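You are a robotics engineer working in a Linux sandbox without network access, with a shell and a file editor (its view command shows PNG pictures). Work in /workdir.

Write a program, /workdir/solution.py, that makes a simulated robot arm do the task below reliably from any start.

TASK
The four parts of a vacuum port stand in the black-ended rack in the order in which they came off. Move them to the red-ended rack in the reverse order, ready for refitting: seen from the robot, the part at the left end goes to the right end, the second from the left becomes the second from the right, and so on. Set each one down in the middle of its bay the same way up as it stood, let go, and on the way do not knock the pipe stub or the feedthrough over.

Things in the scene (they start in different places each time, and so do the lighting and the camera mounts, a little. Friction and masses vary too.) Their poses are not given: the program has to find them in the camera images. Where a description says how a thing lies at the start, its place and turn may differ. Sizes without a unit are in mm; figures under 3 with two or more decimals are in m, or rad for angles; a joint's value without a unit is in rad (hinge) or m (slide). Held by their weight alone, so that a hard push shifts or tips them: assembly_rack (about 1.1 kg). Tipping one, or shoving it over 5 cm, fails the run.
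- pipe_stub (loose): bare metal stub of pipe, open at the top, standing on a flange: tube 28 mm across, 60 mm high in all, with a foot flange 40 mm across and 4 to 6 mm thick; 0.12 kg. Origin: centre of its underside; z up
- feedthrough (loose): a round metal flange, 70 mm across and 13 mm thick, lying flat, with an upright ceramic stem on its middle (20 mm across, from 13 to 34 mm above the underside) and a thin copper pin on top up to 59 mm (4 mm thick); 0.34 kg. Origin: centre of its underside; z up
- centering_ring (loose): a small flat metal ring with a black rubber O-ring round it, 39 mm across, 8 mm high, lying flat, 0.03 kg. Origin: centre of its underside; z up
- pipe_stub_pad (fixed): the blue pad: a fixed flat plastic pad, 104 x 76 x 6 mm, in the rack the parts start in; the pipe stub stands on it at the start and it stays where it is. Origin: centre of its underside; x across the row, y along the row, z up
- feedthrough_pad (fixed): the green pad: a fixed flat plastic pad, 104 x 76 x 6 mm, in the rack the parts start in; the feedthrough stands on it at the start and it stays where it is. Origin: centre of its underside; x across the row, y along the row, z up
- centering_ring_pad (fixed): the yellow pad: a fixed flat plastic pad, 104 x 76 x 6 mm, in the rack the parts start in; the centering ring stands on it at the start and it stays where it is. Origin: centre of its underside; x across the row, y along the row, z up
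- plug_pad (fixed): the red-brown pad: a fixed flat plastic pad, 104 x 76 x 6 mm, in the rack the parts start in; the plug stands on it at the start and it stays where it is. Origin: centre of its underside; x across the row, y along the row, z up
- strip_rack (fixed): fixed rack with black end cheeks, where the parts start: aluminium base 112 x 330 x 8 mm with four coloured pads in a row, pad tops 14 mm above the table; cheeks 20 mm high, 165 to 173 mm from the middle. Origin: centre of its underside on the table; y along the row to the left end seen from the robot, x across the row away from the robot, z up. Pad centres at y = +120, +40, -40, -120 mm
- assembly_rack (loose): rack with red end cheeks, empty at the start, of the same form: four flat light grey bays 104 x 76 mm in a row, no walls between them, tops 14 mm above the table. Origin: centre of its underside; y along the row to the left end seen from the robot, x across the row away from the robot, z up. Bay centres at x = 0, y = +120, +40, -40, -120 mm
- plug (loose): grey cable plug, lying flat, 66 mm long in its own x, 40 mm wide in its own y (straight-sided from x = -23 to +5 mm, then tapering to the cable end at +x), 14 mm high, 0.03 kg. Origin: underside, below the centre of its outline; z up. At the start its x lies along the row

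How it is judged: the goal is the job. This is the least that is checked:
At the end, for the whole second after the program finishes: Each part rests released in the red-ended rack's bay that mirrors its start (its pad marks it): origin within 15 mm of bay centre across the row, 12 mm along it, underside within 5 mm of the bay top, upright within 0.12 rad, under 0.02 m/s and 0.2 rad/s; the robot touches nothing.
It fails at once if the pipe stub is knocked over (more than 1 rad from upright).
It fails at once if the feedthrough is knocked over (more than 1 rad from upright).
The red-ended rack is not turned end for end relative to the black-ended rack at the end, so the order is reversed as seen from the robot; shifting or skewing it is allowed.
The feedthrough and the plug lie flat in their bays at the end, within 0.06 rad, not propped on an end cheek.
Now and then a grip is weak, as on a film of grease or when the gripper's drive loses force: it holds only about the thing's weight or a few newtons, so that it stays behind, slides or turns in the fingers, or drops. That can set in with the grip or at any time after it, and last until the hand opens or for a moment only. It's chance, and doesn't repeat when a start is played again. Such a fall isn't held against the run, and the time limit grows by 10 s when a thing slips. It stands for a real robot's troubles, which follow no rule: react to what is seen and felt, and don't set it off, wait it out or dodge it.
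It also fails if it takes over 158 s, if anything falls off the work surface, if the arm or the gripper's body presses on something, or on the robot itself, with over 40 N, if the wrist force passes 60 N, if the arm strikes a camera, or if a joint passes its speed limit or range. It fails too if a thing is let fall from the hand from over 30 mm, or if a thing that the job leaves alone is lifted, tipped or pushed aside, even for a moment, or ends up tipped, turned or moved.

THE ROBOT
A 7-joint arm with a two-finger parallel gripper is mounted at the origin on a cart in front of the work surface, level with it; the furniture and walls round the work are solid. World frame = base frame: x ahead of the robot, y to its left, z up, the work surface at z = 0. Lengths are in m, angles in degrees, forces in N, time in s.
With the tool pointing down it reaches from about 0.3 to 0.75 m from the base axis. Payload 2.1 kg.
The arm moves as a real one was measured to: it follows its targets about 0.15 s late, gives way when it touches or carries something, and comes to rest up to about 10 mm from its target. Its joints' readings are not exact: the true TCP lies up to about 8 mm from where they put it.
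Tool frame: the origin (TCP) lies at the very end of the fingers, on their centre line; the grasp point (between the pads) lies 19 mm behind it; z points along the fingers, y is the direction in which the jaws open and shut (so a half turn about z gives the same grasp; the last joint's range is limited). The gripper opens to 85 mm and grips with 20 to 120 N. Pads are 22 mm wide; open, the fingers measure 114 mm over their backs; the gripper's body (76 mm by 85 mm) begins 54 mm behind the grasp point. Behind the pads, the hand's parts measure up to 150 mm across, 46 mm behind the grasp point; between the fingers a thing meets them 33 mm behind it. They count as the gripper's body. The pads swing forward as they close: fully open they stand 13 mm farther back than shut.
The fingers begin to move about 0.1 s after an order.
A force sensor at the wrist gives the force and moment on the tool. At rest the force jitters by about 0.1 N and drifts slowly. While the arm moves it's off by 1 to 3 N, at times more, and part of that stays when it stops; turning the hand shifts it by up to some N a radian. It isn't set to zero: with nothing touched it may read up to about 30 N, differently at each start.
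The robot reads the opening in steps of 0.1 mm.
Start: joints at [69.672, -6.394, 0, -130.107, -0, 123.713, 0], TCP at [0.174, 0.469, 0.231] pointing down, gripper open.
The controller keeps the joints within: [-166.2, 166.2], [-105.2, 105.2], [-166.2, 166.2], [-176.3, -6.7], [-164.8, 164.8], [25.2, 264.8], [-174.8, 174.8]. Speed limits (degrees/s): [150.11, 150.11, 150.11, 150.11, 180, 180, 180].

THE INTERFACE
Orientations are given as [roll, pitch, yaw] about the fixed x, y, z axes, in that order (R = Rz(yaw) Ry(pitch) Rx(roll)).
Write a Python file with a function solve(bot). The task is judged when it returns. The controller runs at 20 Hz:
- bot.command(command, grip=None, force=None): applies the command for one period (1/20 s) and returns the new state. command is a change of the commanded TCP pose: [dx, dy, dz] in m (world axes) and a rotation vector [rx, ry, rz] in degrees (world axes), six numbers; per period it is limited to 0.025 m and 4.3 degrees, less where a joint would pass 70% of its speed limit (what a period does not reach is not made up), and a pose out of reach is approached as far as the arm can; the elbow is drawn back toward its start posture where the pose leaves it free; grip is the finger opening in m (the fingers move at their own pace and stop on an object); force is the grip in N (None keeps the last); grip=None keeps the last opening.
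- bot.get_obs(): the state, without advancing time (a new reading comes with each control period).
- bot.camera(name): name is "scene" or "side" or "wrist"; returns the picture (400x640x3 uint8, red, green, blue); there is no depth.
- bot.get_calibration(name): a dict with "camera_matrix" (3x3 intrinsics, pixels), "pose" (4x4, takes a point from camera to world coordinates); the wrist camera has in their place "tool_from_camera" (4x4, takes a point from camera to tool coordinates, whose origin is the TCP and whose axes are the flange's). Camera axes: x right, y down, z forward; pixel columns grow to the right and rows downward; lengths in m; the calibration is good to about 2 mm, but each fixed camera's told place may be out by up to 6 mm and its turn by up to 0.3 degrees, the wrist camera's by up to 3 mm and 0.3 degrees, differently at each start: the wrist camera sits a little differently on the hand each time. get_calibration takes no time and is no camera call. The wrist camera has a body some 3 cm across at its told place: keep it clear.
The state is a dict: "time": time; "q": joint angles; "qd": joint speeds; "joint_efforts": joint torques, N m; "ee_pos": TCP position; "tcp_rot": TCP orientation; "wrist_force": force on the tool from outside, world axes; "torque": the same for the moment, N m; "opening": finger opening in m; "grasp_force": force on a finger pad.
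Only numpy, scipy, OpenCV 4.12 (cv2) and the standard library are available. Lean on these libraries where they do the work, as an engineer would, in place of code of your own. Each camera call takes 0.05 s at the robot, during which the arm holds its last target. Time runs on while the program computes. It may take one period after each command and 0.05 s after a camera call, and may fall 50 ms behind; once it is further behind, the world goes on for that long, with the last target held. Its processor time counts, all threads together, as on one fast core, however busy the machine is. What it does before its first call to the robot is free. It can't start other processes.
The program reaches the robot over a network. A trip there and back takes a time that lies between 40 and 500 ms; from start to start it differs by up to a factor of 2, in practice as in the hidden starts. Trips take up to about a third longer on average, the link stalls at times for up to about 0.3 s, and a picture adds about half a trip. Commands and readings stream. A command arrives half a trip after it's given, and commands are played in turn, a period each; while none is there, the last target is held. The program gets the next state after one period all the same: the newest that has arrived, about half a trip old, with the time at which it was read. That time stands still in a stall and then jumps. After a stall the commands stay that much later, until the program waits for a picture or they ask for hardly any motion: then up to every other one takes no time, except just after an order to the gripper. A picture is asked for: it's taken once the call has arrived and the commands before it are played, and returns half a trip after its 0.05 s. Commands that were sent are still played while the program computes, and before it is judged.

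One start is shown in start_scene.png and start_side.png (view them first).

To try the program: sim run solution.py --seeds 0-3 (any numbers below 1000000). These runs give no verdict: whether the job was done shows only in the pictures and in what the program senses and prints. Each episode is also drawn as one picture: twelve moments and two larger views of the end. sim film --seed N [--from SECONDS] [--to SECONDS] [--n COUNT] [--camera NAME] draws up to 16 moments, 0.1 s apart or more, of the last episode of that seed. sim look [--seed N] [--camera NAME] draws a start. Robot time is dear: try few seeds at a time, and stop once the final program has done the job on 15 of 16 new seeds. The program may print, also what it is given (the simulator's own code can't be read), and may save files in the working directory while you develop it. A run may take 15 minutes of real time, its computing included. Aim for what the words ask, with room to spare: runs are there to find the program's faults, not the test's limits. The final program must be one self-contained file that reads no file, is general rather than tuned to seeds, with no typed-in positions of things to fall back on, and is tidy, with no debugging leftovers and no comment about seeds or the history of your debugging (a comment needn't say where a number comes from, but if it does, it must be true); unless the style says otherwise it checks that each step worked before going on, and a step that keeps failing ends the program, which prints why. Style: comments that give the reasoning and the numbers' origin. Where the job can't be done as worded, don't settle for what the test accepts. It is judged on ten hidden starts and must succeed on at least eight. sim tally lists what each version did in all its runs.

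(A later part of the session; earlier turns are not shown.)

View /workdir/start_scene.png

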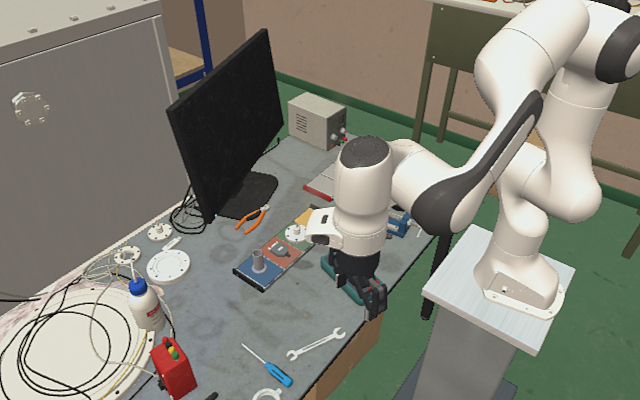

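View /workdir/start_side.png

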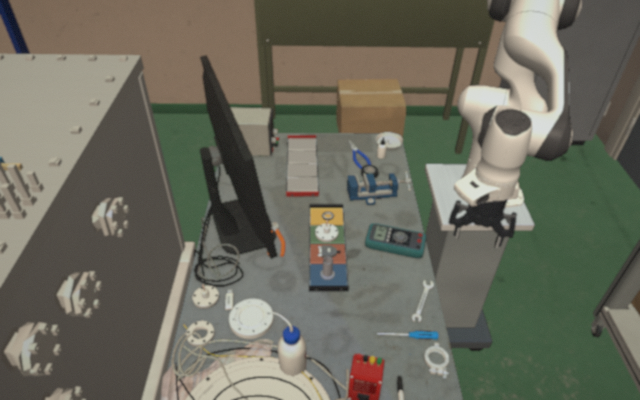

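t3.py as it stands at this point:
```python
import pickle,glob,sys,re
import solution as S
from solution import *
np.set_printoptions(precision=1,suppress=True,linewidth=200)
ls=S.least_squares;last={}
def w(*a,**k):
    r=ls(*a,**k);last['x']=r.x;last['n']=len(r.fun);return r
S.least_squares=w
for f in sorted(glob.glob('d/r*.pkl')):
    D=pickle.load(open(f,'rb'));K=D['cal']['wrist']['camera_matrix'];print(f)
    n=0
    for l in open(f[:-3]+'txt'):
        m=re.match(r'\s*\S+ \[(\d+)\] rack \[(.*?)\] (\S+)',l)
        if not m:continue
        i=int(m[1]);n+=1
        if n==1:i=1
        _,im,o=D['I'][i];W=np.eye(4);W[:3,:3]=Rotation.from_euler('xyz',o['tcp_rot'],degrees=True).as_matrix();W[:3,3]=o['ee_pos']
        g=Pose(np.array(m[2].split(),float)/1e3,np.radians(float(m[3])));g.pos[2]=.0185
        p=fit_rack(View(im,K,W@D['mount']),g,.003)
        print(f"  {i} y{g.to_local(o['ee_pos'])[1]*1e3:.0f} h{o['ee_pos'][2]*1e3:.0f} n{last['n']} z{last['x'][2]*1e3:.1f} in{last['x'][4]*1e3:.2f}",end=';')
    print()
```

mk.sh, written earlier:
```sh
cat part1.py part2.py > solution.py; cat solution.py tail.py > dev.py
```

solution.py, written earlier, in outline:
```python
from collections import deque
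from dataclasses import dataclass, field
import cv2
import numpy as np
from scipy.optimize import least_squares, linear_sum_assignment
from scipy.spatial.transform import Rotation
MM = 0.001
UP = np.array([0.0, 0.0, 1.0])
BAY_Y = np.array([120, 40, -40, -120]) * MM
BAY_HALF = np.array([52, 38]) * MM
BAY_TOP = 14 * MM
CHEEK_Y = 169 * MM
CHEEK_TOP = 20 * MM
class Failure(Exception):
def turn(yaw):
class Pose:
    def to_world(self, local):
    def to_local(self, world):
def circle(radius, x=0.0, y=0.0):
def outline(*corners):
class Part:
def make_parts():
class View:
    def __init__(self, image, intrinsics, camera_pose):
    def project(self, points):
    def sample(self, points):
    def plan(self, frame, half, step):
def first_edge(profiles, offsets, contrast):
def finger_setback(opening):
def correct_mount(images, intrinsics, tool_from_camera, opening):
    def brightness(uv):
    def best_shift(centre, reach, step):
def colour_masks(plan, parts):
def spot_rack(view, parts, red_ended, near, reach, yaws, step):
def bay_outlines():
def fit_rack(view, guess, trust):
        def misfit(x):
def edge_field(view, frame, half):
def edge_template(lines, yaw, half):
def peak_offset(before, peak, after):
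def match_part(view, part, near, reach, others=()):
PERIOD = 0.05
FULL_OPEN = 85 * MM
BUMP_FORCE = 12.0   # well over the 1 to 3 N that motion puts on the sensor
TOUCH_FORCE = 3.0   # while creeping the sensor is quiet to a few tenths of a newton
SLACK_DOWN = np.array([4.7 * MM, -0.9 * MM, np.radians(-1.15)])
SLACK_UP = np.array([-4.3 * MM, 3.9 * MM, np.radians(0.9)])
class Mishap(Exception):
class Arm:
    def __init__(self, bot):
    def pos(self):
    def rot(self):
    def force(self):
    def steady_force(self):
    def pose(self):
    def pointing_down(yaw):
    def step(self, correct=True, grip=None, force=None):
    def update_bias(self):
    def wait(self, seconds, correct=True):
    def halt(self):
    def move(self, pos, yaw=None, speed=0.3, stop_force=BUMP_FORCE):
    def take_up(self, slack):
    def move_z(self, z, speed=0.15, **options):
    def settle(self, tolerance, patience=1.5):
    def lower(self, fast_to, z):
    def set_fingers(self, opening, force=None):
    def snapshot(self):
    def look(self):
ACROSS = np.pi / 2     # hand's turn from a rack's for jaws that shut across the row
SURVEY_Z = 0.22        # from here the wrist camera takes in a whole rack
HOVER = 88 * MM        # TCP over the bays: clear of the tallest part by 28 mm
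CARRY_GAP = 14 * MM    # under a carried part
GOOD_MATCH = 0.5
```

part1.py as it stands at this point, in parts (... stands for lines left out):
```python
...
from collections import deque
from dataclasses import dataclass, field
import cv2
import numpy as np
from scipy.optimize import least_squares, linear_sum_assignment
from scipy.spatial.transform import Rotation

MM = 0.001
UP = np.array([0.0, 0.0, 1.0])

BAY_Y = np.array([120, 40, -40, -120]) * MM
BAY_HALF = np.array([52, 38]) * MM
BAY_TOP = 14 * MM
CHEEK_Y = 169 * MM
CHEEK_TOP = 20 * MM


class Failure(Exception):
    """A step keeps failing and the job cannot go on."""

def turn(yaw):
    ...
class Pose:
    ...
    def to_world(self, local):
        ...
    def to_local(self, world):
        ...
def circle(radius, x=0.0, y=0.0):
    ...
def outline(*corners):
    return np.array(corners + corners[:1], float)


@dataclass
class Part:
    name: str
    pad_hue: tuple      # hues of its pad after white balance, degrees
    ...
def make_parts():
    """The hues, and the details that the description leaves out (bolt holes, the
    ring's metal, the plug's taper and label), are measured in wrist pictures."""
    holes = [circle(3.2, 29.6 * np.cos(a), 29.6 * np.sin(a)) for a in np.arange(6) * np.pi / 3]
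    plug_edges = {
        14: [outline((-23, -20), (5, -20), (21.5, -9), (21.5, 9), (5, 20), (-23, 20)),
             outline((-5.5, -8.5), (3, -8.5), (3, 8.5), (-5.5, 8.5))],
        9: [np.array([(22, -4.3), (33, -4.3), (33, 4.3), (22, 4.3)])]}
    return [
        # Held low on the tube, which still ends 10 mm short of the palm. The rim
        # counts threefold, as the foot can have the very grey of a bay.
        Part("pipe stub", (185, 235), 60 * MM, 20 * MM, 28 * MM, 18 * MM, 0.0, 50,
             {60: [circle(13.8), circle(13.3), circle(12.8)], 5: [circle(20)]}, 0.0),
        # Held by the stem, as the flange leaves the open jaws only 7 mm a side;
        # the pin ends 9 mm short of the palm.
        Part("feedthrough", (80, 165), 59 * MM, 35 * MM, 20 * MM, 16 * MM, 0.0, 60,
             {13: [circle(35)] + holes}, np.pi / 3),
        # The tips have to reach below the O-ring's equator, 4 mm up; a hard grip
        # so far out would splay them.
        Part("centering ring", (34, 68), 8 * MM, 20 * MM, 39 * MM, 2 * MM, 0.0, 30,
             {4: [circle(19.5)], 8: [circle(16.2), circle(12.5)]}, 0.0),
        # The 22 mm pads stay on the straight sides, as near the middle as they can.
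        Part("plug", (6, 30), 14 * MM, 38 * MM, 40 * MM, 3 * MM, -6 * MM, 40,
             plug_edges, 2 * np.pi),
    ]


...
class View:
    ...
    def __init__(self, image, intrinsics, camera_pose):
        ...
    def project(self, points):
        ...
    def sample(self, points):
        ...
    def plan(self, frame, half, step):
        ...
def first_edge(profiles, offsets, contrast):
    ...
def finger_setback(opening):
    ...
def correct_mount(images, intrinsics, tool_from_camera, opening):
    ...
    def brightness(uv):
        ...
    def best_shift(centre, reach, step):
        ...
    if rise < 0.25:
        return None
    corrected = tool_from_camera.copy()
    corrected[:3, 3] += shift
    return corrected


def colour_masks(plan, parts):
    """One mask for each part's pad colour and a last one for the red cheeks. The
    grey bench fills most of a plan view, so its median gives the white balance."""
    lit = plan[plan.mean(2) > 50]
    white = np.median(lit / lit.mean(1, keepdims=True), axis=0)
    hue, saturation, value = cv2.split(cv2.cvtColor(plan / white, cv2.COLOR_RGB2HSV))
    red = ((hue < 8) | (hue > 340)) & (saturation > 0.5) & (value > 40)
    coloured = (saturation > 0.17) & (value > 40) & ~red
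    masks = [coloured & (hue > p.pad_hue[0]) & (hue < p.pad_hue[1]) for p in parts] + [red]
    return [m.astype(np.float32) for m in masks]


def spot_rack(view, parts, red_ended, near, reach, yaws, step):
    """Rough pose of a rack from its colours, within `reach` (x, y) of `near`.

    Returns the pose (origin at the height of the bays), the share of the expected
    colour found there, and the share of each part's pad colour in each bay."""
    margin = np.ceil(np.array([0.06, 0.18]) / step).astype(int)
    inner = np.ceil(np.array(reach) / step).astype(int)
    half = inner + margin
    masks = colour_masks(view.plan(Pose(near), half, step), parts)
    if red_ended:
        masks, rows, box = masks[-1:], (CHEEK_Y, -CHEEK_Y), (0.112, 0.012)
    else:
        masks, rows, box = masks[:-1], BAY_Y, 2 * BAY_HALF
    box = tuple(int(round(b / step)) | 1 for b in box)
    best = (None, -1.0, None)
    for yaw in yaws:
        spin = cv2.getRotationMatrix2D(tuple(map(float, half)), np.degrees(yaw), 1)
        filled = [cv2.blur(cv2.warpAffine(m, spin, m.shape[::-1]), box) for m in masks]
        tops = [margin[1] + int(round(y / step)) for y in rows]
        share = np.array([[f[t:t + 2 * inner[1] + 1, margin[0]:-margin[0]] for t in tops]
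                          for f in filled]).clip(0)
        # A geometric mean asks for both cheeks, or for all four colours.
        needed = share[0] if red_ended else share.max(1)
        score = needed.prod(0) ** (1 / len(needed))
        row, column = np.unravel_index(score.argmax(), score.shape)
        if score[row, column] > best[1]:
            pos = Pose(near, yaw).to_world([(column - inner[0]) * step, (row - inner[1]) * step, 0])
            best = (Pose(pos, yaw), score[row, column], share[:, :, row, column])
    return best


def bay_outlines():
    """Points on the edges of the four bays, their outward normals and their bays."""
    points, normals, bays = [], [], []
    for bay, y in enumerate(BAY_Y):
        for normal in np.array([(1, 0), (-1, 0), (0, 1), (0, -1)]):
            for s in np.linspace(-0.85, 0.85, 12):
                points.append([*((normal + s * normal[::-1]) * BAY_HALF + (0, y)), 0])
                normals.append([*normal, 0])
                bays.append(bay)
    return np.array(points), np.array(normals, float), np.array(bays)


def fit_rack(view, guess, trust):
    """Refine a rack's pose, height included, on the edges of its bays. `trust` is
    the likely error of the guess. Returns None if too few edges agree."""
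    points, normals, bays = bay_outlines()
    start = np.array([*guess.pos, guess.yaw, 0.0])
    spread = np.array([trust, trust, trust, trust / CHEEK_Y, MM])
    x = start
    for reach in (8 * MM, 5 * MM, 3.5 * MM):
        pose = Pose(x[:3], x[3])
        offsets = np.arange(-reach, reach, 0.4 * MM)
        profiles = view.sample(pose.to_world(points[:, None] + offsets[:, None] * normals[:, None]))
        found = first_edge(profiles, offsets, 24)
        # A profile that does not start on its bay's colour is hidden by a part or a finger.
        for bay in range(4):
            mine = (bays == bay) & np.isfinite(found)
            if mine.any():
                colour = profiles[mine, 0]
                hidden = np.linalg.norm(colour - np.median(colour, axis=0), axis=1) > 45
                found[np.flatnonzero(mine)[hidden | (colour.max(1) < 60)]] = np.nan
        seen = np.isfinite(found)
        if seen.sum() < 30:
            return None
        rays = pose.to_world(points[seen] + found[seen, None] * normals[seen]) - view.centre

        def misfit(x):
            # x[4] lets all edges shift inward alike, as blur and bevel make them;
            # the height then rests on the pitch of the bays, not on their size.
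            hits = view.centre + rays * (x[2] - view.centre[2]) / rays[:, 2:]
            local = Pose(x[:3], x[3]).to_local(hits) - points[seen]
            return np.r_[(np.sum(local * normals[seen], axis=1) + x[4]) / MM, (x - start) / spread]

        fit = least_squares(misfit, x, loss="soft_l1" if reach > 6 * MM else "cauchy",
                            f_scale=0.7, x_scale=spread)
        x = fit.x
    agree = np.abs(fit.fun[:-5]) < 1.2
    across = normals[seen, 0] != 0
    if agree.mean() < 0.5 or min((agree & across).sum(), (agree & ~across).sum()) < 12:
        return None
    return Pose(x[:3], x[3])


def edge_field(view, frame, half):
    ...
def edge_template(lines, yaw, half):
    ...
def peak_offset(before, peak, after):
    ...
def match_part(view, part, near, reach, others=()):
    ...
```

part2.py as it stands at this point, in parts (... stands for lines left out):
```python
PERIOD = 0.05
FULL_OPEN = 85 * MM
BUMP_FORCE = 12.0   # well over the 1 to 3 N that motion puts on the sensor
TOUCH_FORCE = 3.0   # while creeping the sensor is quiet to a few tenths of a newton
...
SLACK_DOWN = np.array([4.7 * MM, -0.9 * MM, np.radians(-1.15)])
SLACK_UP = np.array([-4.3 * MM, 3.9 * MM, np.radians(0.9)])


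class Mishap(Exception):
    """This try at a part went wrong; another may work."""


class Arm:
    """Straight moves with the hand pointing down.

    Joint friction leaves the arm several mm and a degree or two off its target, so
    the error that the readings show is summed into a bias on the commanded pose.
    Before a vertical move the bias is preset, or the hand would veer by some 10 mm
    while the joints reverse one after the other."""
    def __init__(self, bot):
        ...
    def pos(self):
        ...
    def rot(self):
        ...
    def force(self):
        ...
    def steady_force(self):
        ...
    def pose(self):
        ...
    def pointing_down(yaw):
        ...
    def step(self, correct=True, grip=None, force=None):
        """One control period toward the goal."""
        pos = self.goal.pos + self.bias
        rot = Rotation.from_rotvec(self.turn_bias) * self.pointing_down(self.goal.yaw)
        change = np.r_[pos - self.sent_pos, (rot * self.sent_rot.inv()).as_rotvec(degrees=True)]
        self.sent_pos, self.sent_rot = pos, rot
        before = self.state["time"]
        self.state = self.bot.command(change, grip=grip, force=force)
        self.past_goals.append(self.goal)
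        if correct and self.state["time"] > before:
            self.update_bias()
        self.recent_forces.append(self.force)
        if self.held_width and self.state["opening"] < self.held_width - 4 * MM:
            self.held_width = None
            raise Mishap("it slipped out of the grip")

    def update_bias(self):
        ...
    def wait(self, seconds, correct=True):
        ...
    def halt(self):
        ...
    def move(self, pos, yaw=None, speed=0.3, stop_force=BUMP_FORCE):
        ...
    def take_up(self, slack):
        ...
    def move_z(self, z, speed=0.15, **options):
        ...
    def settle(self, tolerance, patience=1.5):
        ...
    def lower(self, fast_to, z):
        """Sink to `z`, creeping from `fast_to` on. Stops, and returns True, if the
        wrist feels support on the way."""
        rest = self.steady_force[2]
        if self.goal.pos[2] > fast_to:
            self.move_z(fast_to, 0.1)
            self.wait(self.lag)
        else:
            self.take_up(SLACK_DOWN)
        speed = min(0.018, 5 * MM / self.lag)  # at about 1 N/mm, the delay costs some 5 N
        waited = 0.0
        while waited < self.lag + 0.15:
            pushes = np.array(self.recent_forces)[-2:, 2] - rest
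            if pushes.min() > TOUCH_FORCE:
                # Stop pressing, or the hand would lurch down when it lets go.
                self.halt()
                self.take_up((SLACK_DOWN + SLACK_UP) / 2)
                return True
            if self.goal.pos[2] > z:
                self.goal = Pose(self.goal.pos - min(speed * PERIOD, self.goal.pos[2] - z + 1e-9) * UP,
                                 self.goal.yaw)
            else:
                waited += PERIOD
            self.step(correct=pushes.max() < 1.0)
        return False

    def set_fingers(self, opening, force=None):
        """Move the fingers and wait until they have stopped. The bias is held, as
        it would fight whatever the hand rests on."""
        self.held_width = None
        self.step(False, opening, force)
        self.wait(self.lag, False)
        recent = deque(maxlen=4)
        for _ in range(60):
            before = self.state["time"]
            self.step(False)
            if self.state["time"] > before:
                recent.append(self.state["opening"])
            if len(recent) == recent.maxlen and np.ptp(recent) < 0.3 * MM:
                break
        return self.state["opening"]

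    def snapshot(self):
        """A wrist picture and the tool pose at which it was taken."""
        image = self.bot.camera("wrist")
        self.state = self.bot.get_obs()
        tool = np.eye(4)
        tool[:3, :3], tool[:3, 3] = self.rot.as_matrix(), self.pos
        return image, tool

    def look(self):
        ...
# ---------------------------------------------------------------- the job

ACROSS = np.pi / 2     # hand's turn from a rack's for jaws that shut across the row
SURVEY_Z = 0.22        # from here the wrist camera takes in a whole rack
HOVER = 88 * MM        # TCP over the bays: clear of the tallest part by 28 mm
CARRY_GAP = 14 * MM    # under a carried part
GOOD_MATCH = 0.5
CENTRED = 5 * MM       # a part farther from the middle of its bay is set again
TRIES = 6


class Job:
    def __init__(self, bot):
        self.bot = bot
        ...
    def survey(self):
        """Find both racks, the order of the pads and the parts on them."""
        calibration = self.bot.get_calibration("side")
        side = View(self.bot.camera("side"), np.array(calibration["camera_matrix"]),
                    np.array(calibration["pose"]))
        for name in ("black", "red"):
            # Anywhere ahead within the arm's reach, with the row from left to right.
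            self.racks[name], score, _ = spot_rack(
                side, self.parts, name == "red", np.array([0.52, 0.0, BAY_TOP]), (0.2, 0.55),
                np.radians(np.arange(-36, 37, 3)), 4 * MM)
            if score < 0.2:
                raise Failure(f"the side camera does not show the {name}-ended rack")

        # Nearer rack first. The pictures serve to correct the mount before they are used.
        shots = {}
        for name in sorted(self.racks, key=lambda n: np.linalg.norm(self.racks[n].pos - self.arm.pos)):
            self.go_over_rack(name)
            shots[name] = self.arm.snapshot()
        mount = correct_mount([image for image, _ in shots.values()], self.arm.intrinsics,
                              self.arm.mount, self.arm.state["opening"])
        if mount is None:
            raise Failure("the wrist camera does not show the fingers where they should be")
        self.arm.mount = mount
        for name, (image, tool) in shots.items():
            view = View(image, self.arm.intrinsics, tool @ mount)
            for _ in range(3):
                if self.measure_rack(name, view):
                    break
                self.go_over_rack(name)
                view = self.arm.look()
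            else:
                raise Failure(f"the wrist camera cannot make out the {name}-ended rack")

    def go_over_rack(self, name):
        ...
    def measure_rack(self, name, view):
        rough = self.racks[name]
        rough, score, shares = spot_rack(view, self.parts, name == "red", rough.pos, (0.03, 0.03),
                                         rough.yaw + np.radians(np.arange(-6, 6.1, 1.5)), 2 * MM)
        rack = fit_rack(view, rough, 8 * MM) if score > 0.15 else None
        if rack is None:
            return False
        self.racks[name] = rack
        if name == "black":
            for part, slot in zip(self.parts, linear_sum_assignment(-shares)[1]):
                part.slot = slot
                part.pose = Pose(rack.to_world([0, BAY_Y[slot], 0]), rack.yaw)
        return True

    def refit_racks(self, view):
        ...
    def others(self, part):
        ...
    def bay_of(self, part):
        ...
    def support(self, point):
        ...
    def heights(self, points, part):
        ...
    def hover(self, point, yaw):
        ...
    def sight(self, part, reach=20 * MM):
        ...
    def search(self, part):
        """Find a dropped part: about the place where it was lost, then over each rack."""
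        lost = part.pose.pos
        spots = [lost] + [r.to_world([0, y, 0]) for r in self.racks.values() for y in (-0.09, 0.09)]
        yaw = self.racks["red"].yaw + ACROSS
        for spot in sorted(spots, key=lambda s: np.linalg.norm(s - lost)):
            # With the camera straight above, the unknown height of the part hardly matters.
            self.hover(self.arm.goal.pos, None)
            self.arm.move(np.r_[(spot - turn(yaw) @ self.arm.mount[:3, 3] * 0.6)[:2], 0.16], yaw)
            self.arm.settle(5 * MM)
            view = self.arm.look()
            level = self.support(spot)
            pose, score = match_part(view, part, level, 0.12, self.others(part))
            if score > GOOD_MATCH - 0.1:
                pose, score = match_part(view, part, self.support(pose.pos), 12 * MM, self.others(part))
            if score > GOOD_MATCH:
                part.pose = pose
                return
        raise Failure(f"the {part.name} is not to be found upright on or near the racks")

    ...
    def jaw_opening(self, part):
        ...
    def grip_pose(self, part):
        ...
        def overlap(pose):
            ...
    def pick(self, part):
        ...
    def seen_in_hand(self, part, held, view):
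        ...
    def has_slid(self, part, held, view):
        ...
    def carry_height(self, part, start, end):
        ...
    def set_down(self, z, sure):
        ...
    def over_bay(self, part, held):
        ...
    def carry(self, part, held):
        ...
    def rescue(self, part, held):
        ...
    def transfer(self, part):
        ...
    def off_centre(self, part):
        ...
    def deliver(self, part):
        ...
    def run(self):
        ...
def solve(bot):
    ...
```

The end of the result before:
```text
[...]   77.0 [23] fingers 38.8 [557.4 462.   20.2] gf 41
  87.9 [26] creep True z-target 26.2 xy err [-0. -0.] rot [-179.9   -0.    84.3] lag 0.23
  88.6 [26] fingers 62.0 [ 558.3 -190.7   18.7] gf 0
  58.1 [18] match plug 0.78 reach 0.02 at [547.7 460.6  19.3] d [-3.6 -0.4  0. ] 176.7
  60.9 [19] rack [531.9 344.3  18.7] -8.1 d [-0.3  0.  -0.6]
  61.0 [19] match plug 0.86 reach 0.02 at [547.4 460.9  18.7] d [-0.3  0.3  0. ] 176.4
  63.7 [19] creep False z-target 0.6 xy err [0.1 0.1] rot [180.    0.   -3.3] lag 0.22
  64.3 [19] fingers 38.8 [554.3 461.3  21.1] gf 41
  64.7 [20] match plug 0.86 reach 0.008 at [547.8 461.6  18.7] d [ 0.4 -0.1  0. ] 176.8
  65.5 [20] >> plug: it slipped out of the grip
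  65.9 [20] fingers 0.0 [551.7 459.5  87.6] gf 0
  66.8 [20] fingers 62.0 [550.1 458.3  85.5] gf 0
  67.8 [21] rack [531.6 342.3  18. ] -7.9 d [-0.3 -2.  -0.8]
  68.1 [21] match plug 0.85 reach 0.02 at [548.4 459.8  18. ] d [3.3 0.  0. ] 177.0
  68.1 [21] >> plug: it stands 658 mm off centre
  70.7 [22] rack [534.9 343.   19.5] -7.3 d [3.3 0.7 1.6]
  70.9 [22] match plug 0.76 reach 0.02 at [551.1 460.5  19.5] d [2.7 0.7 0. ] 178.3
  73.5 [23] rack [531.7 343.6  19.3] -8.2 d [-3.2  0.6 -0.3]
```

```bash
cd /workdir; python3 - <<'E'
s=open('part1.py').read()
def rep(a,b,new):
    global s
    i=s.index(a);j=s.index(b,i);s=s[:i]+new+s[j:]
rep("def colour_masks","def bay_outlines",'''def colour_masks(plan, parts):
    """Masks for the parts' pad colours, and for red and black cheeks. The grey bench
    fills most of a plan view, so its median gives white balance and exposure."""
    lit = plan[plan.mean(2) > 50]
    white = np.median(lit / lit.mean(1, keepdims=True), axis=0)
    hue, saturation, value = cv2.split(cv2.cvtColor(plan / white, cv2.COLOR_RGB2HSV))
    black = value < 0.5 * np.median(lit)
    red = ((hue < 8) | (hue > 340)) & (saturation > 0.5) & (value > 40)
    coloured = (saturation > 0.17) & ~black & ~red
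    pads = [coloured & (hue > p.pad_hue[0]) & (hue < p.pad_hue[1]) for p in parts]
    return np.float32(pads), {"red": np.float32(red), "black": np.float32(black)}


def spot_rack(view, parts, ends, near, reach, yaws, step):
    """Rough pose of the rack with "red" or "black" `ends`, within `reach` (x, y) of `near`.

    Returns the pose (origin at the height of the bays), the share of the expected
    colours found there, and the share of each part's pad colour in each bay."""
    margin = np.ceil(np.array([0.06, 0.18]) / step).astype(int)
    inner = np.ceil(np.array(reach) / step).astype(int)
    half = inner + margin
    pads, cheeks = colour_masks(view.plan(Pose(near), half, step), parts)

    def shares(mask, yaw, box, rows):
        """For every place of the rack, the share of `mask` in a box at each of `rows`."""
        spin = cv2.getRotationMatrix2D(tuple(map(float, half)), np.degrees(yaw), 1)
        filled = cv2.blur(cv2.warpAffine(mask, spin, mask.shape[::-1]),
                          tuple(round(b / step) | 1 for b in box)).clip(0)
        tops = [margin[1] + round(y / step) for y in rows]
        return np.array([filled[t:t + 2 * inner[1] + 1, margin[0]:-margin[0]] for t in tops])

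    best = (None, -1.0, None)
    for yaw in yaws:
        # A geometric mean asks for both cheeks and, if it has pads, all four colours.
        needed = shares(cheeks[ends], yaw, (0.112, 0.012), (CHEEK_Y, -CHEEK_Y))
        colours = None
        if ends == "black":
            colours = np.array([shares(pad, yaw, 2 * BAY_HALF, BAY_Y) for pad in pads])
            needed = np.concatenate([needed, colours.max(1)])
        score = needed.prod(0) ** (1 / len(needed))
        row, column = np.unravel_index(score.argmax(), score.shape)
        if score[row, column] > best[1]:
            pos = Pose(near, yaw).to_world([(column - inner[0]) * step, (row - inner[1]) * step, 0])
            best = (Pose(pos, yaw), score[row, column],
                    None if colours is None else colours[:, :, row, column])
    return best


''')
s=s.replace("start = np.array([*guess.pos, guess.yaw, 0.0])","start = np.array([*guess.pos, guess.yaw])").replace("trust / CHEEK_Y, MM])","trust / CHEEK_Y])")
s=s.replace('''            # x[4] lets all edges shift inward alike, as blur and bevel make them;
            # the height then rests on the pitch of the bays, not on their size.
''','').replace("(np.sum(local * normals[seen], axis=1) + x[4]) / MM","np.sum(local * normals[seen], axis=1) / MM").replace("fit.fun[:-5]","fit.fun[:-4]")
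s=s.replace("* BAY_HALF + (0, y)), 0])","* (BAY_HALF - BEVEL) + (0, y)), 0])")
s=s.replace("CHEEK_Y = 169","BEVEL = 1.45 * MM   # how far inside its edge a bay's flat colour ends in wrist pictures\nCHEEK_Y = 169")
open('part1.py','w').write(s)

s=open('part2.py').read()
s=s.replace('name == "red"','name')
rep("        pos = self.goal.pos + self.bias","        before = self",'''        wanted = Rotation.from_rotvec(self.turn_bias) * self.pointing_down(self.goal.yaw)
        # The controller drops what exceeds 25 mm or 4.3 degrees; here it is sent later.
        shift = limited(self.goal.pos + self.bias - self.sent_pos, 21 * MM)
        swing = limited((wanted * self.sent_rot.inv()).as_rotvec(degrees=True), 4.0)
        self.sent_pos = self.sent_pos + shift
        self.sent_rot = Rotation.from_rotvec(swing, degrees=True) * self.sent_rot
''')
s=s.replace("self.bot.command(change,","self.bot.command(np.r_[shift, swing],")
s=s.replace("class Arm:",'''def limited(vector, length):
    return vector * min(1.0, length / max(np.linalg.norm(vector), 1e-12))


class Arm:''')
s=s.replace("        while waited < self.lag + 0.15:\n","        while waited < self.lag + (0.1 if self.pos[2] < z + 1.5 * MM else 0.8):\n")
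rep("        self.wait(self.lag, False)\n        recent","    def snapshot",'''        recent = deque(maxlen=3)
        for _ in range(60):
            before = self.state["time"]
            self.step(False)
            if self.state["time"] > before:
                recent.append(self.state["opening"])
            arrived = abs(self.state["opening"] - opening) < MM
            blocked = self.state["opening"] > opening and self.state["grasp_force"] > 10
            if (arrived or blocked) and len(recent) == 3 and np.ptp(recent) < 0.3 * MM:
                break
        return self.state["opening"]

''')
s=s.replace('''            self.hover(self.arm.goal.pos, None)
            self.arm.move(np.r_[(spot''','''            self.arm.move(np.r_[(spot''').replace("CENTRED = 5 * MM ","CENTRED = 6 * MM ")
open('part2.py','w').write(s)
E
sh mk.sh; sed -i 's/ in{last\[.x.\]\[4\]\*1e3:.2f}//' t3.py; python3 t3.py | cut -c1-700
cat > t4.py <<'E'
import pickle,glob
from solution import *
np.set_printoptions(precision=2,suppress=True,linewidth=200)
for f in sorted(glob.glob('d/r*.pkl')):
    D=pickle.load(open(f,'rb'));c=D['cal']['side'];v=View(D['I'][0][1],c['camera_matrix'],c['pose'])
    for n in('black','red'):
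        p,s,sh=spot_rack(v,make_parts(),n,np.array([.52,0,.014]),(.2,.55),np.radians(np.arange(-36,37,3)),.004);print(n,p.pos*1e3,np.degrees(p.yaw).round(),s,None if sh is None else sh.max(1),end=' | ')
    print()
E
python3 t4.py
```

```text
d/r2211266_1268.pkl
  1 y-23 h218 n184 z19.2;  2 y-14 h219 n196 z17.9;  3 y120 h106 n113 z18.8;  5 y-122 h107 n48 z18.8;  6 y-118 h107 n123 z16.7;  7 y-42 h108 n165 z18.3;  9 y42 h60 n101 z18.1;  10 y44 h104 n157 z18.0;  11 y38 h106 n166 z18.5;  13 y-38 h88 n108 z18.6;  14 y-38 h104 n164 z18.4;  15 y-124 h107 n124 z17.4;  16 y-120 h105 n175 z17.4;  18 y127 h91 n97 z18.8;  19 y126 h103 n104 z18.5;
d/r2214523_1435.pkl
  1 y-34 h221 n196 z19.4;  2 y-35 h221 n157 z19.8;  3 y120 h108 n113 z19.8;  6 y-76 h107 n140 z16.8;  7 y-90 h107 n133 z18.8;
d/r2214946_1431.pkl
  1 y-16 h221 n182 z18.3;  2 y-8 h219 n196 z17.8;  3 y38 h105 n156 z18.3;  6 y-39 h109 n96 z18.7;  7 y-40 h109 n170 z17.4;  8 y-125 h107 n117 z16.4;  11 y115 h61 n101 z19.0;  12 y122 h108 n107 z18.5;  13 y119 h104 n118 z18.6;  16 y-120 h90 n62 z17.3;  17 y-119 h106 n118 z17.1;  18 y-40 h105 n172 z18.8;  19 y-40 h106 n189 z18.6;  22 y49 h90 n109 z18.6;  23 y46 h107 n152 z18.0;
d/r2215185_1436.pkl
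  1 y-33 h221 n188 z18.5;  2 y-29 h219 n196 z18.2;  3 y-122 h106 n102 z18.6;  6 y115 h56 n102 z18.2;  7 y122 h108 n112 z18.2;  8 y-39 h105 n163 z18.5;  11 y42 h108 n113 z19.1;  12 y40 h107 n156 z18.2;  13 y37 h107 n168 z19.9;  16 y-39 h91 n109 z17.8;  17 y-40 h106 n159 z17.7;  18 y115 h110 n120 z19.2;  19 y121 h107 n172 z19.2;  21 y117 h106 n174 z18.4;  22 y116 h106 n118 z19.5;  23 y121 h106 n171 z19.7;  26 y-112 h90 n60 z17.4;  27 y-112 h106 n121 z17.6;
d/r2215263_1432.pkl
  1 y-41 h218 n196 z18.6;  2 y-39 h219 n184 z17.4;  3 y116 h105 n113 z18.7;  6 y-124 h61 n41 z17.8;  7 y-125 h108 n120 z17.2;  8 y-40 h108 n164 z17.7;  11 y38 h105 n102 z18.2;  12 y37 h108 n157 z18.6;  13 y-126 h106 n124 z17.9;  15 y-115 h108 n126 z16.4;  16 y-118 h108 n124 z17.0;  19 y113 h96 n101 z19.1;  20 y113 h109 n112 z19.2;  21 y37 h106 n166 z18.1;  22 y39 h107 n183 z19.3;  25 y-32 h92 n106 z17.8;  26 y-32 h107 n158 z18.0;
black [533.02 261.18  14.  ] -9.0 0.64311635 [0.74 0.28 0.86 0.64] | red [ 574.21 -117.32   14.  ] 3.0 0.68621635 None | 
black [ 583.09 -168.2    14.  ] 9.0 0.56532234 [0.66 0.27 0.97 0.53] | red [556. 352.  14.] 0.0 0.6768934 None | 
black [541.31 279.3   14.  ] -6.0 0.5349376 [0.75 0.25 0.92 0.55] | red [ 611.22 -139.99   14.  ] -9.0 0.8657058 None | 
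black [532.09 344.62  14.  ] -6.0 0.5283264 [0.65 0.29 0.86 0.74] | red [568.16 -74.62  14.  ] -3.0 0.73447436 None | 
black [ 584. -152.   14.] 0.0 0.4478807 [0.71 0.24 0.9  0.55] | red [492.94 316.56  14.  ] -6.0 0.62531066 None |
```

```bash
cd /workdir; sim run dev.py --seeds 1,5-11 2>&1 | grep -v drawn
```

```text
seed 1: ran (80.28 s, 1.57 s of it while the program computed)
  peaks (forces smoothed over 0.04 s; joint_speed as a share of its limit): {'wrist_N': 6.83, 'joint_speed': 0.37}
  printed:
      22.0 pipe stub: in its bay, 1.5 mm from the middle
      35.4 feedthrough: in its bay, 0.9 mm from the middle
      55.1 centering ring: in its bay, 1.3 mm from the middle
      78.8 plug: in its bay, 1.8 mm from the middle
    log d/r2217534_1620 slots [1, 0, 3, 2]
seed 5: ran (85.54 s, 1.48 s of it while the program computed)
  peaks (forces smoothed over 0.04 s; joint_speed as a share of its limit): {'wrist_N': 8.21, 'joint_speed': 0.41}
  printed:
      27.3 pipe stub: in its bay, 4.2 mm from the middle
      46.9 feedthrough: in its bay, 2.6 mm from the middle
      62.2 centering ring: in its bay, 3.3 mm from the middle
      84.1 plug: in its bay, 0.9 mm from the middle
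    log d/r2217578_1624 slots [3, 2, 0, 1]
seed 6: ran (78.4 s, 1.54 s of it while the program computed)
  peaks (forces smoothed over 0.04 s; joint_speed as a share of its limit): {'wrist_N': 6.52, 'joint_speed': 0.55}
  printed:
      27.0 pipe stub: in its bay, 1.6 mm from the middle
      44.8 feedthrough: in its bay, 1.7 mm from the middle
      59.1 centering ring: in its bay, 1.9 mm from the middle
      77.0 plug: in its bay, 0.8 mm from the middle
    log d/r2217462_1623 slots [0, 1, 3, 2]
seed 7: ran (79.2 s, 1.43 s of it while the program computed)
  peaks (forces smoothed over 0.04 s; joint_speed as a share of its limit): {'wrist_N': 7.55, 'joint_speed': 0.4}
  printed:
      24.1 pipe stub: in its bay, 2.2 mm from the middle
      36.6 feedthrough: in its bay, 1.1 mm from the middle
      56.0 centering ring: in its bay, 2.2 mm from the middle
      77.8 plug: in its bay, 1.0 mm from the middle
    log d/r2217651_1625 slots [2, 0, 3, 1]
seed 8: ran (1.64 s, 0.08 s of it while the program computed)
  peaks (forces smoothed over 0.04 s; joint_speed as a share of its limit): {'wrist_N': 0.04, 'joint_speed': 0.0}
  printed:
       0.3 Stopped: the side camera does not show the black-ended rack
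    log d/r2217547_1660 slots []
seed 9: ran (77.2 s, 1.53 s of it while the program computed)
  peaks (forces smoothed over 0.04 s; joint_speed as a share of its limit): {'wrist_N': 6.46, 'joint_speed': 0.4}
  printed:
      19.4 pipe stub: in its bay, 0.7 mm from the middle
      37.6 feedthrough: in its bay, 3.1 mm from the middle
      53.7 centering ring: in its bay, 2.1 mm from the middle
      75.8 plug: in its bay, 2.2 mm from the middle
    log d/r2219103_1668 slots [0, 3, 1, 2]
seed 10: ran (1.55 s, 0.06 s of it while the program computed)
  peaks (forces smoothed over 0.04 s; joint_speed as a share of its limit): {'wrist_N': 0.04, 'joint_speed': 0.0}
  printed:
       0.2 Stopped: the side camera does not show the black-ended rack
    log d/r2217624_1671 slots []
seed 11: ran (1.53 s, 0.07 s of it while the program computed)
  peaks (forces smoothed over 0.04 s; joint_speed as a share of its limit): {'wrist_N': 0.04, 'joint_speed': 0.0}
  printed:
       0.2 Stopped: the side camera does not show the black-ended rack
    log d/r2217654_1679 slots []
8 run
```

```bash
cd /workdir; python3 t4.py | tail -8; cat > t5.py <<'E'
import pickle,glob
from solution import *
out=[]
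for n in ('2217547','2217624','2217654','2215263'):
    D=pickle.load(open(glob.glob(f'd/r{n}*.pkl')[0],'rb'));c=D['cal']['side'];v=View(D['I'][0][1],c['camera_matrix'],c['pose'])
    pl=v.plan(Pose(np.array([.52,.1,.014])),np.array([110,270]),.002);pads,ch=colour_masks(pl,make_parts())
    m=np.zeros_like(pl)
    for k,col in zip([*pads,ch['red'],ch['black']],[(0,0,255),(0,255,0),(255,255,0),(200,120,0),(255,0,0),(120,120,120)]):m[k>0]=col
    out+=[pl,m]
cv2.imwrite('a.png',np.hstack(out)[...,::-1].astype(np.uint8))
E
python3 t5.py
```

View /workdir/a.png

```text
black [508. 288.  14.] 0.0 0.6221211 [0.71 0.25 0.9  0.7 ] | red [596. -96.  14.] 0.0 0.68369067 None | 
black [ 583.09 -168.2    14.  ] 9.0 0.56532234 [0.66 0.27 0.97 0.53] | red [556. 352.  14.] 0.0 0.6768934 None | 
black [493.36 278.99  14.  ] 3.0 0.15310313 [0.75 0.01 0.02 0.65] | red [ 569.22 -130.76   14.  ] -3.0 0.4540218 None | 
black [ 584.78 -139.58   14.  ] -3.0 0.59580654 [0.6  0.33 0.96 0.75] | red [523.71 355.8   14.  ] -9.0 0.7490904 None | 
black [  33.74 -329.02   14.  ] -36.0 0.0 [0. 0. 0. 0.] | red [  33.74 -329.02   14.  ] -36.0 0.0 None | 
black [535.09 -86.05  14.  ] -6.0 0.33120003 [0.68 0.38 0.82 0.69] | red [503.3  311.96  14.  ] 6.0 0.7285564 None | 
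black [538.65 296.74  14.  ] -9.0 0.16758518 [0.72 0.22 0.82 0.64] | red [ 581.15 -106.98   14.  ] -6.0 0.60476094 None | 
black [580.5 -78.1  14. ] 6.0 0.4813128 [0.73 0.24 0.74 0.72] | red [549.57 292.69  14.  ] 6.0 0.6348038 None |
```

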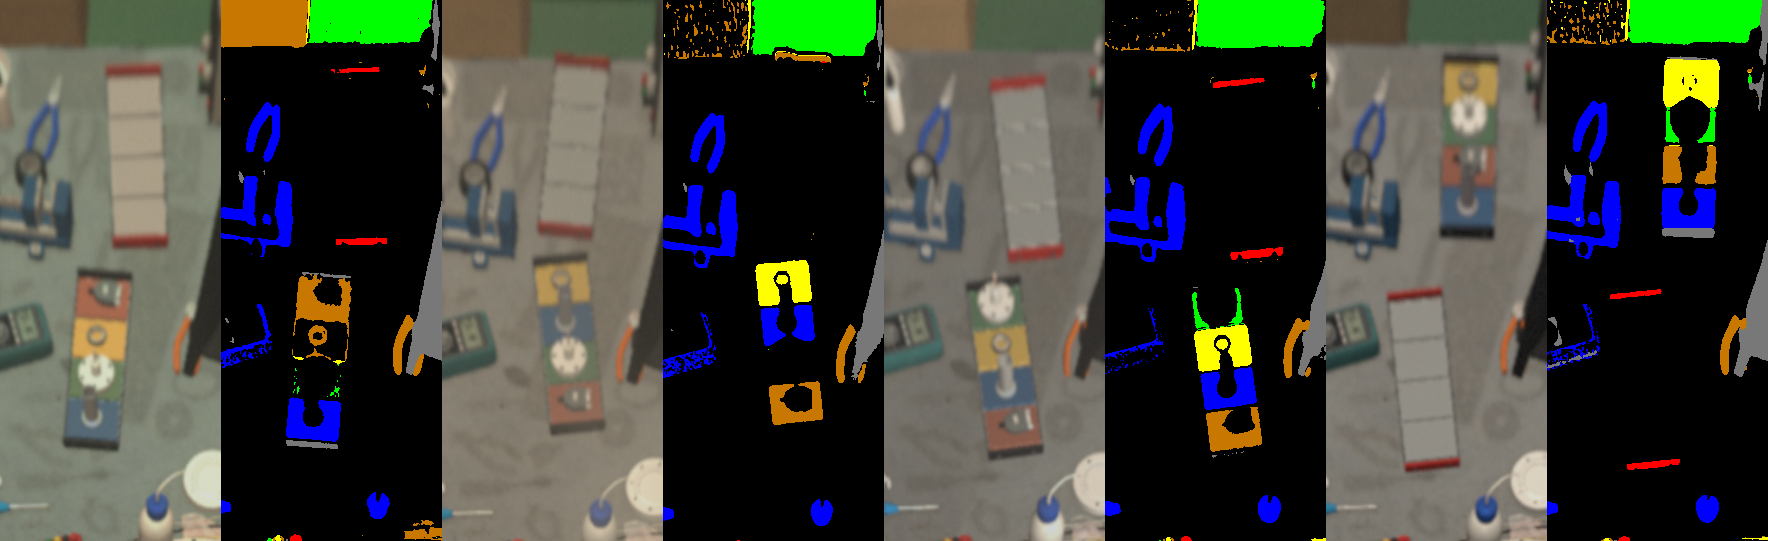

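```bash
cd /workdir; cat > p3.py <<'E'
import pickle,os,time
def solve(bot):
    pickle.dump((bot.camera('side'),bot.get_calibration('side')),open(f'd/s{time.time():.2f}_{os.getpid()}.pkl','wb'))
E
sim run p3.py --seeds 12-31 | tail -1
python3 - <<'E'
s=open('part1.py').read()
def rep(a,b,new):
    global s
    i=s.index(a);j=s.index(b,i);s=s[:i]+new+s[j:]
rep("def colour_masks","def bay_outlines",'''def spot_rack(view, parts, ends, near, reach, yaws, step):
    """Rough pose of the rack with "red" or "black" `ends`, within `reach` (x, y) of `near`.

    Only differences of log colour within the rack are used: tint and strength of
    the light cancel in them, and haze only scales them. Returns the pose (origin at
    the height of the bays), its score, and how well each part's pad colour fits each bay."""
    margin = np.ceil(np.array([0.07, 0.2]) / step).astype(int)
    inner = np.ceil(np.array(reach) / step).astype(int)
    half = inner + margin
    r, g, b = cv2.split(np.log(view.plan(Pose(near), half, step) + 10))
    chroma = np.dstack([r - g, b - g])
    cheek_colour = r - (g + b) / 2 if ends == "red" else -(r + g + b) / 3
    pad_colours = np.array([p.pad_colour for p in parts], np.float32)
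    pad_colours /= np.linalg.norm(pad_colours, axis=1, keepdims=True)

    def means(image, yaw, box, xs, ys):
        """For every place of the rack, the mean of `image` in a box at each x and y of it."""
        spin = cv2.getRotationMatrix2D(tuple(map(float, half)), np.degrees(yaw), 1)
        turned = cv2.warpAffine(image, spin, image.shape[1::-1], borderMode=cv2.BORDER_REPLICATE)
        blurred = cv2.blur(turned, tuple(int(size / step) | 1 for size in box))
        width, height = 2 * inner + 1
        return np.array([[blurred[margin[1] + round(y / step):, margin[0] + round(x / step):]
                          [:height, :width] for y in ys] for x in xs])

    best = (None, -np.inf, None)
    for yaw in yaws:
        # Both ends of both cheeks must stand out from what lies before and behind them.
        rows = [side * CHEEK_Y + d for d in (0, -16 * MM, 16 * MM) for side in (1, -1)]
        bars = means(cheek_colour, yaw, (36 * MM, 8 * MM), (-38 * MM, 38 * MM), rows)
        bars = bars[:, :2] - (bars[:, 2:4] + bars[:, 4:]) / 2
        score, fits = (bars.min((0, 1)) + bars.mean((0, 1))).clip(0) / 2, None
        if ends == "black":
            # Each pad colour must show at both rims of a bay, where no part covers it.
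            rims = means(chroma, yaw, (12 * MM, 64 * MM), (-44 * MM, 44 * MM), BAY_Y)
            fits = ((rims - rims.mean(1, keepdims=True)) @ pad_colours.T).min(0)
            score = np.sqrt(score * fits.max(0).min(-1).clip(0))
        elif ends == "red":
            score = np.minimum(score, 2 * bars.min((0, 1)))
        row, column = np.unravel_index(score.argmax(), score.shape)
        if score[row, column] > best[1]:
            pos = Pose(near, yaw).to_world([(column - inner[0]) * step, (row - inner[1]) * step, 0])
            best = (Pose(pos, yaw), score[row, column], None if fits is None else fits[:, row, column].T)
    return best


''')
s=s.replace("    pad_hue: tuple      # hues of its pad after white balance, degrees","    pad_colour: tuple   # log(R/G) and log(B/G) of its pad, less the mean of the four pads")
s=s.replace("(185, 235)","(-0.38, 0.50)").replace("(80, 165)","(-0.30, -0.05)").replace("(34, 68)","(0.15, -0.45)").replace("(6, 30)","(0.48, 0.0)").replace("The hues, and","The pad colours, and")
open('part1.py','w').write(s)
E
sh mk.sh
cat > t4.py <<'E'
import pickle,glob,time
from solution import *
np.set_printoptions(precision=2,suppress=True,linewidth=200)
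S=[pickle.load(open(f,'rb')) for f in sorted(glob.glob('d/s*.pkl'))]
for f in sorted(glob.glob('d/r*.pkl')):
    D=pickle.load(open(f,'rb'));S.append((D['I'][0][1],D['cal']['side']))
out=[];parts=make_parts()
for im,c in S:
    v=View(im,c['camera_matrix'],c['pose']);pl=v.plan(Pose(np.array([.55,.1,.014])),np.array([50,160]),.003).astype(np.uint8);t=time.time()
    for n in('black','red'):
        p,s,sh=spot_rack(v,parts,n,np.array([.52,0,.014]),(.2,.55),np.radians(np.arange(-36,37,3)),.004)
        print(n,(p.pos[:2]*1e3).round(),np.degrees(p.yaw).round(),round(float(s),2),None if sh is None else sh.max(1),end=' | ')
        q=p.to_world([[-.056,-.173,0],[.056,-.173,0],[.056,.173,0],[-.056,.173,0]])[:,:2]
        cv2.polylines(pl,[((q-[.55,.1])/.003+[50,160]).round().astype(np.int32)],True,(0,255,255))
        if sh is not None:
            for k,sl in enumerate(linear_sum_assignment(-sh)[1]):cv2.putText(pl,'BGYR'[k],tuple(((p.to_world([.065,BAY_Y[sl],0])[:2]-[.55,.1])/.003+[50,165]).astype(int).tolist()),0,.45,(255,255,255))
    print(round(time.time()-t,2));out.append(pl)
while len(out)%12:out.append(out[0]*0)
cv2.imwrite('a.png',cv2.resize(np.vstack([np.hstack(out[i:i+12]) for i in range(0,len(out),12)])[...,::-1],None,fx=1.5,fy=1.5))
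E
OMP_NUM_THREADS=1 python3 t4.py
```

View /workdir/a.png

```text
20 run
black [ 596. -148.] -3.0 0.3 [0.42 0.21 0.36 0.33] | red [506. 270.] -9.0 0.63 None | 0.29
black [ 567. -130.] -6.0 0.33 [0.4  0.2  0.35 0.32] | red [552. 306.] -6.0 0.6 None | 0.3
black [521. 364.] -9.0 0.36 [0.38 0.21 0.25 0.34] | red [ 606. -125.] -3.0 0.47 None | 0.28
black [ 573. -119.] 6.0 0.31 [0.44 0.2  0.37 0.32] | red [546. 278.] 3.0 0.58 None | 0.31
black [ 611. -130.] -6.0 0.32 [0.42 0.21 0.31 0.32] | red [564. 356.] 0.0 0.61 None | 0.31
black [556. 303.] -3.0 0.35 [0.44 0.21 0.37 0.35] | red [ 559. -138.] 3.0 0.36 None | 0.31
black [ 572. -151.] -3.0 0.31 [0.46 0.2  0.38 0.34] | red [527. 278.] 6.0 0.61 None | 0.32
black [ 587. -116.] -9.0 0.3 [0.4  0.19 0.28 0.3 ] | red [520. 268.] 0.0 0.59 None | 0.33
black [545. 239.] -6.0 0.38 [0.4  0.22 0.32 0.35] | red [ 585. -152.] -6.0 0.44 None | 0.27
black [ 564. -152.] 0.0 0.3 [0.42 0.19 0.36 0.3 ] | red [504. 277.] 9.0 0.53 None | 0.24
black [598. -40.] 3.0 0.3 [0.38 0.21 0.31 0.31] | red [545. 332.] 6.0 0.49 None | 0.28
black [517. 354.] -6.0 0.33 [0.42 0.2  0.36 0.32] | red [ 606. -142.] -6.0 0.46 None | 0.27
black [ 540. -140.] 0.0 0.32 [0.47 0.2  0.39 0.38] | red [526. 249.] -6.0 0.61 None | 0.28
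black [542. 267.] -3.0 0.31 [0.4  0.19 0.32 0.31] | red [ 583. -138.] 6.0 0.35 None | 0.28
black [517. 280.] 3.0 0.36 [0.47 0.22 0.38 0.35] | red [ 581. -151.] -6.0 0.43 None | 0.28
black [ 581. -143.] -3.0 0.31 [0.41 0.21 0.35 0.32] | red [500. 272.] -6.0 0.58 None | 0.29
black [549. 311.] -9.0 0.36 [0.46 0.21 0.35 0.32] | red [536. -78.] 9.0 0.39 None | 0.27
black [555. 318.] 3.0 0.34 [0.36 0.18 0.32 0.25] | red [ 568. -122.] -6.0 0.37 None | 0.33
black [483. 294.] -3.0 0.31 [0.38 0.19 0.33 0.26] | red [ 589. -140.] -3.0 0.43 None | 0.29
black [ 600. -164.] 0.0 0.27 [0.45 0.21 0.38 0.34] | red [536. 272.] -6.0 0.56 None | 0.3
black [533. 261.] -9.0 0.35 [0.4  0.2  0.35 0.3 ] | red [ 578. -117.] 3.0 0.46 None | 0.28
black [ 583. -168.] 9.0 0.28 [0.43 0.2  0.35 0.32] | red [558. 350.] -3.0 0.54 None | 0.31
black [541. 279.] -6.0 0.34 [0.45 0.21 0.38 0.31] | red [ 615. -141.] -9.0 0.54 None | 0.31
black [528. 345.] -6.0 0.3 [0.41 0.2  0.35 0.29] | red [569. -73.] -6.0 0.41 None | 0.32
black [ 588. -148.] 0.0 0.25 [0.36 0.2  0.36 0.28] | red [493. 317.] -6.0 0.58 None | 0.28
black [511. 289.] -3.0 0.37 [0.42 0.21 0.38 0.32] | red [595. -96.] -3.0 0.44 None | 0.28
black [ 583. -168.] 9.0 0.28 [0.43 0.2  0.35 0.32] | red [558. 350.] -3.0 0.54 None | 0.28
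black [495. 279.] 6.0 0.29 [0.41 0.2  0.35 0.29] | red [ 573. -131.] -3.0 0.32 None | 0.28
black [ 585. -140.] -3.0 0.32 [0.48 0.21 0.36 0.38] | red [528. 355.] -9.0 0.58 None | 0.28
black [550. 246.] -6.0 0.22 [0.28 0.15 0.26 0.21] | red [ 560. -153.] 6.0 0.28 None | 0.28
black [535. -89.] -3.0 0.28 [0.4  0.2  0.28 0.33] | red [507. 312.] 6.0 0.57 None | 0.28
black [543. 296.] -9.0 0.26 [0.35 0.18 0.33 0.23] | red [ 585. -107.] -6.0 0.39 None | 0.28
black [581. -82.] 6.0 0.29 [0.4  0.2  0.34 0.32] | red [551. 292.] 9.0 0.48 None | 0.28
```

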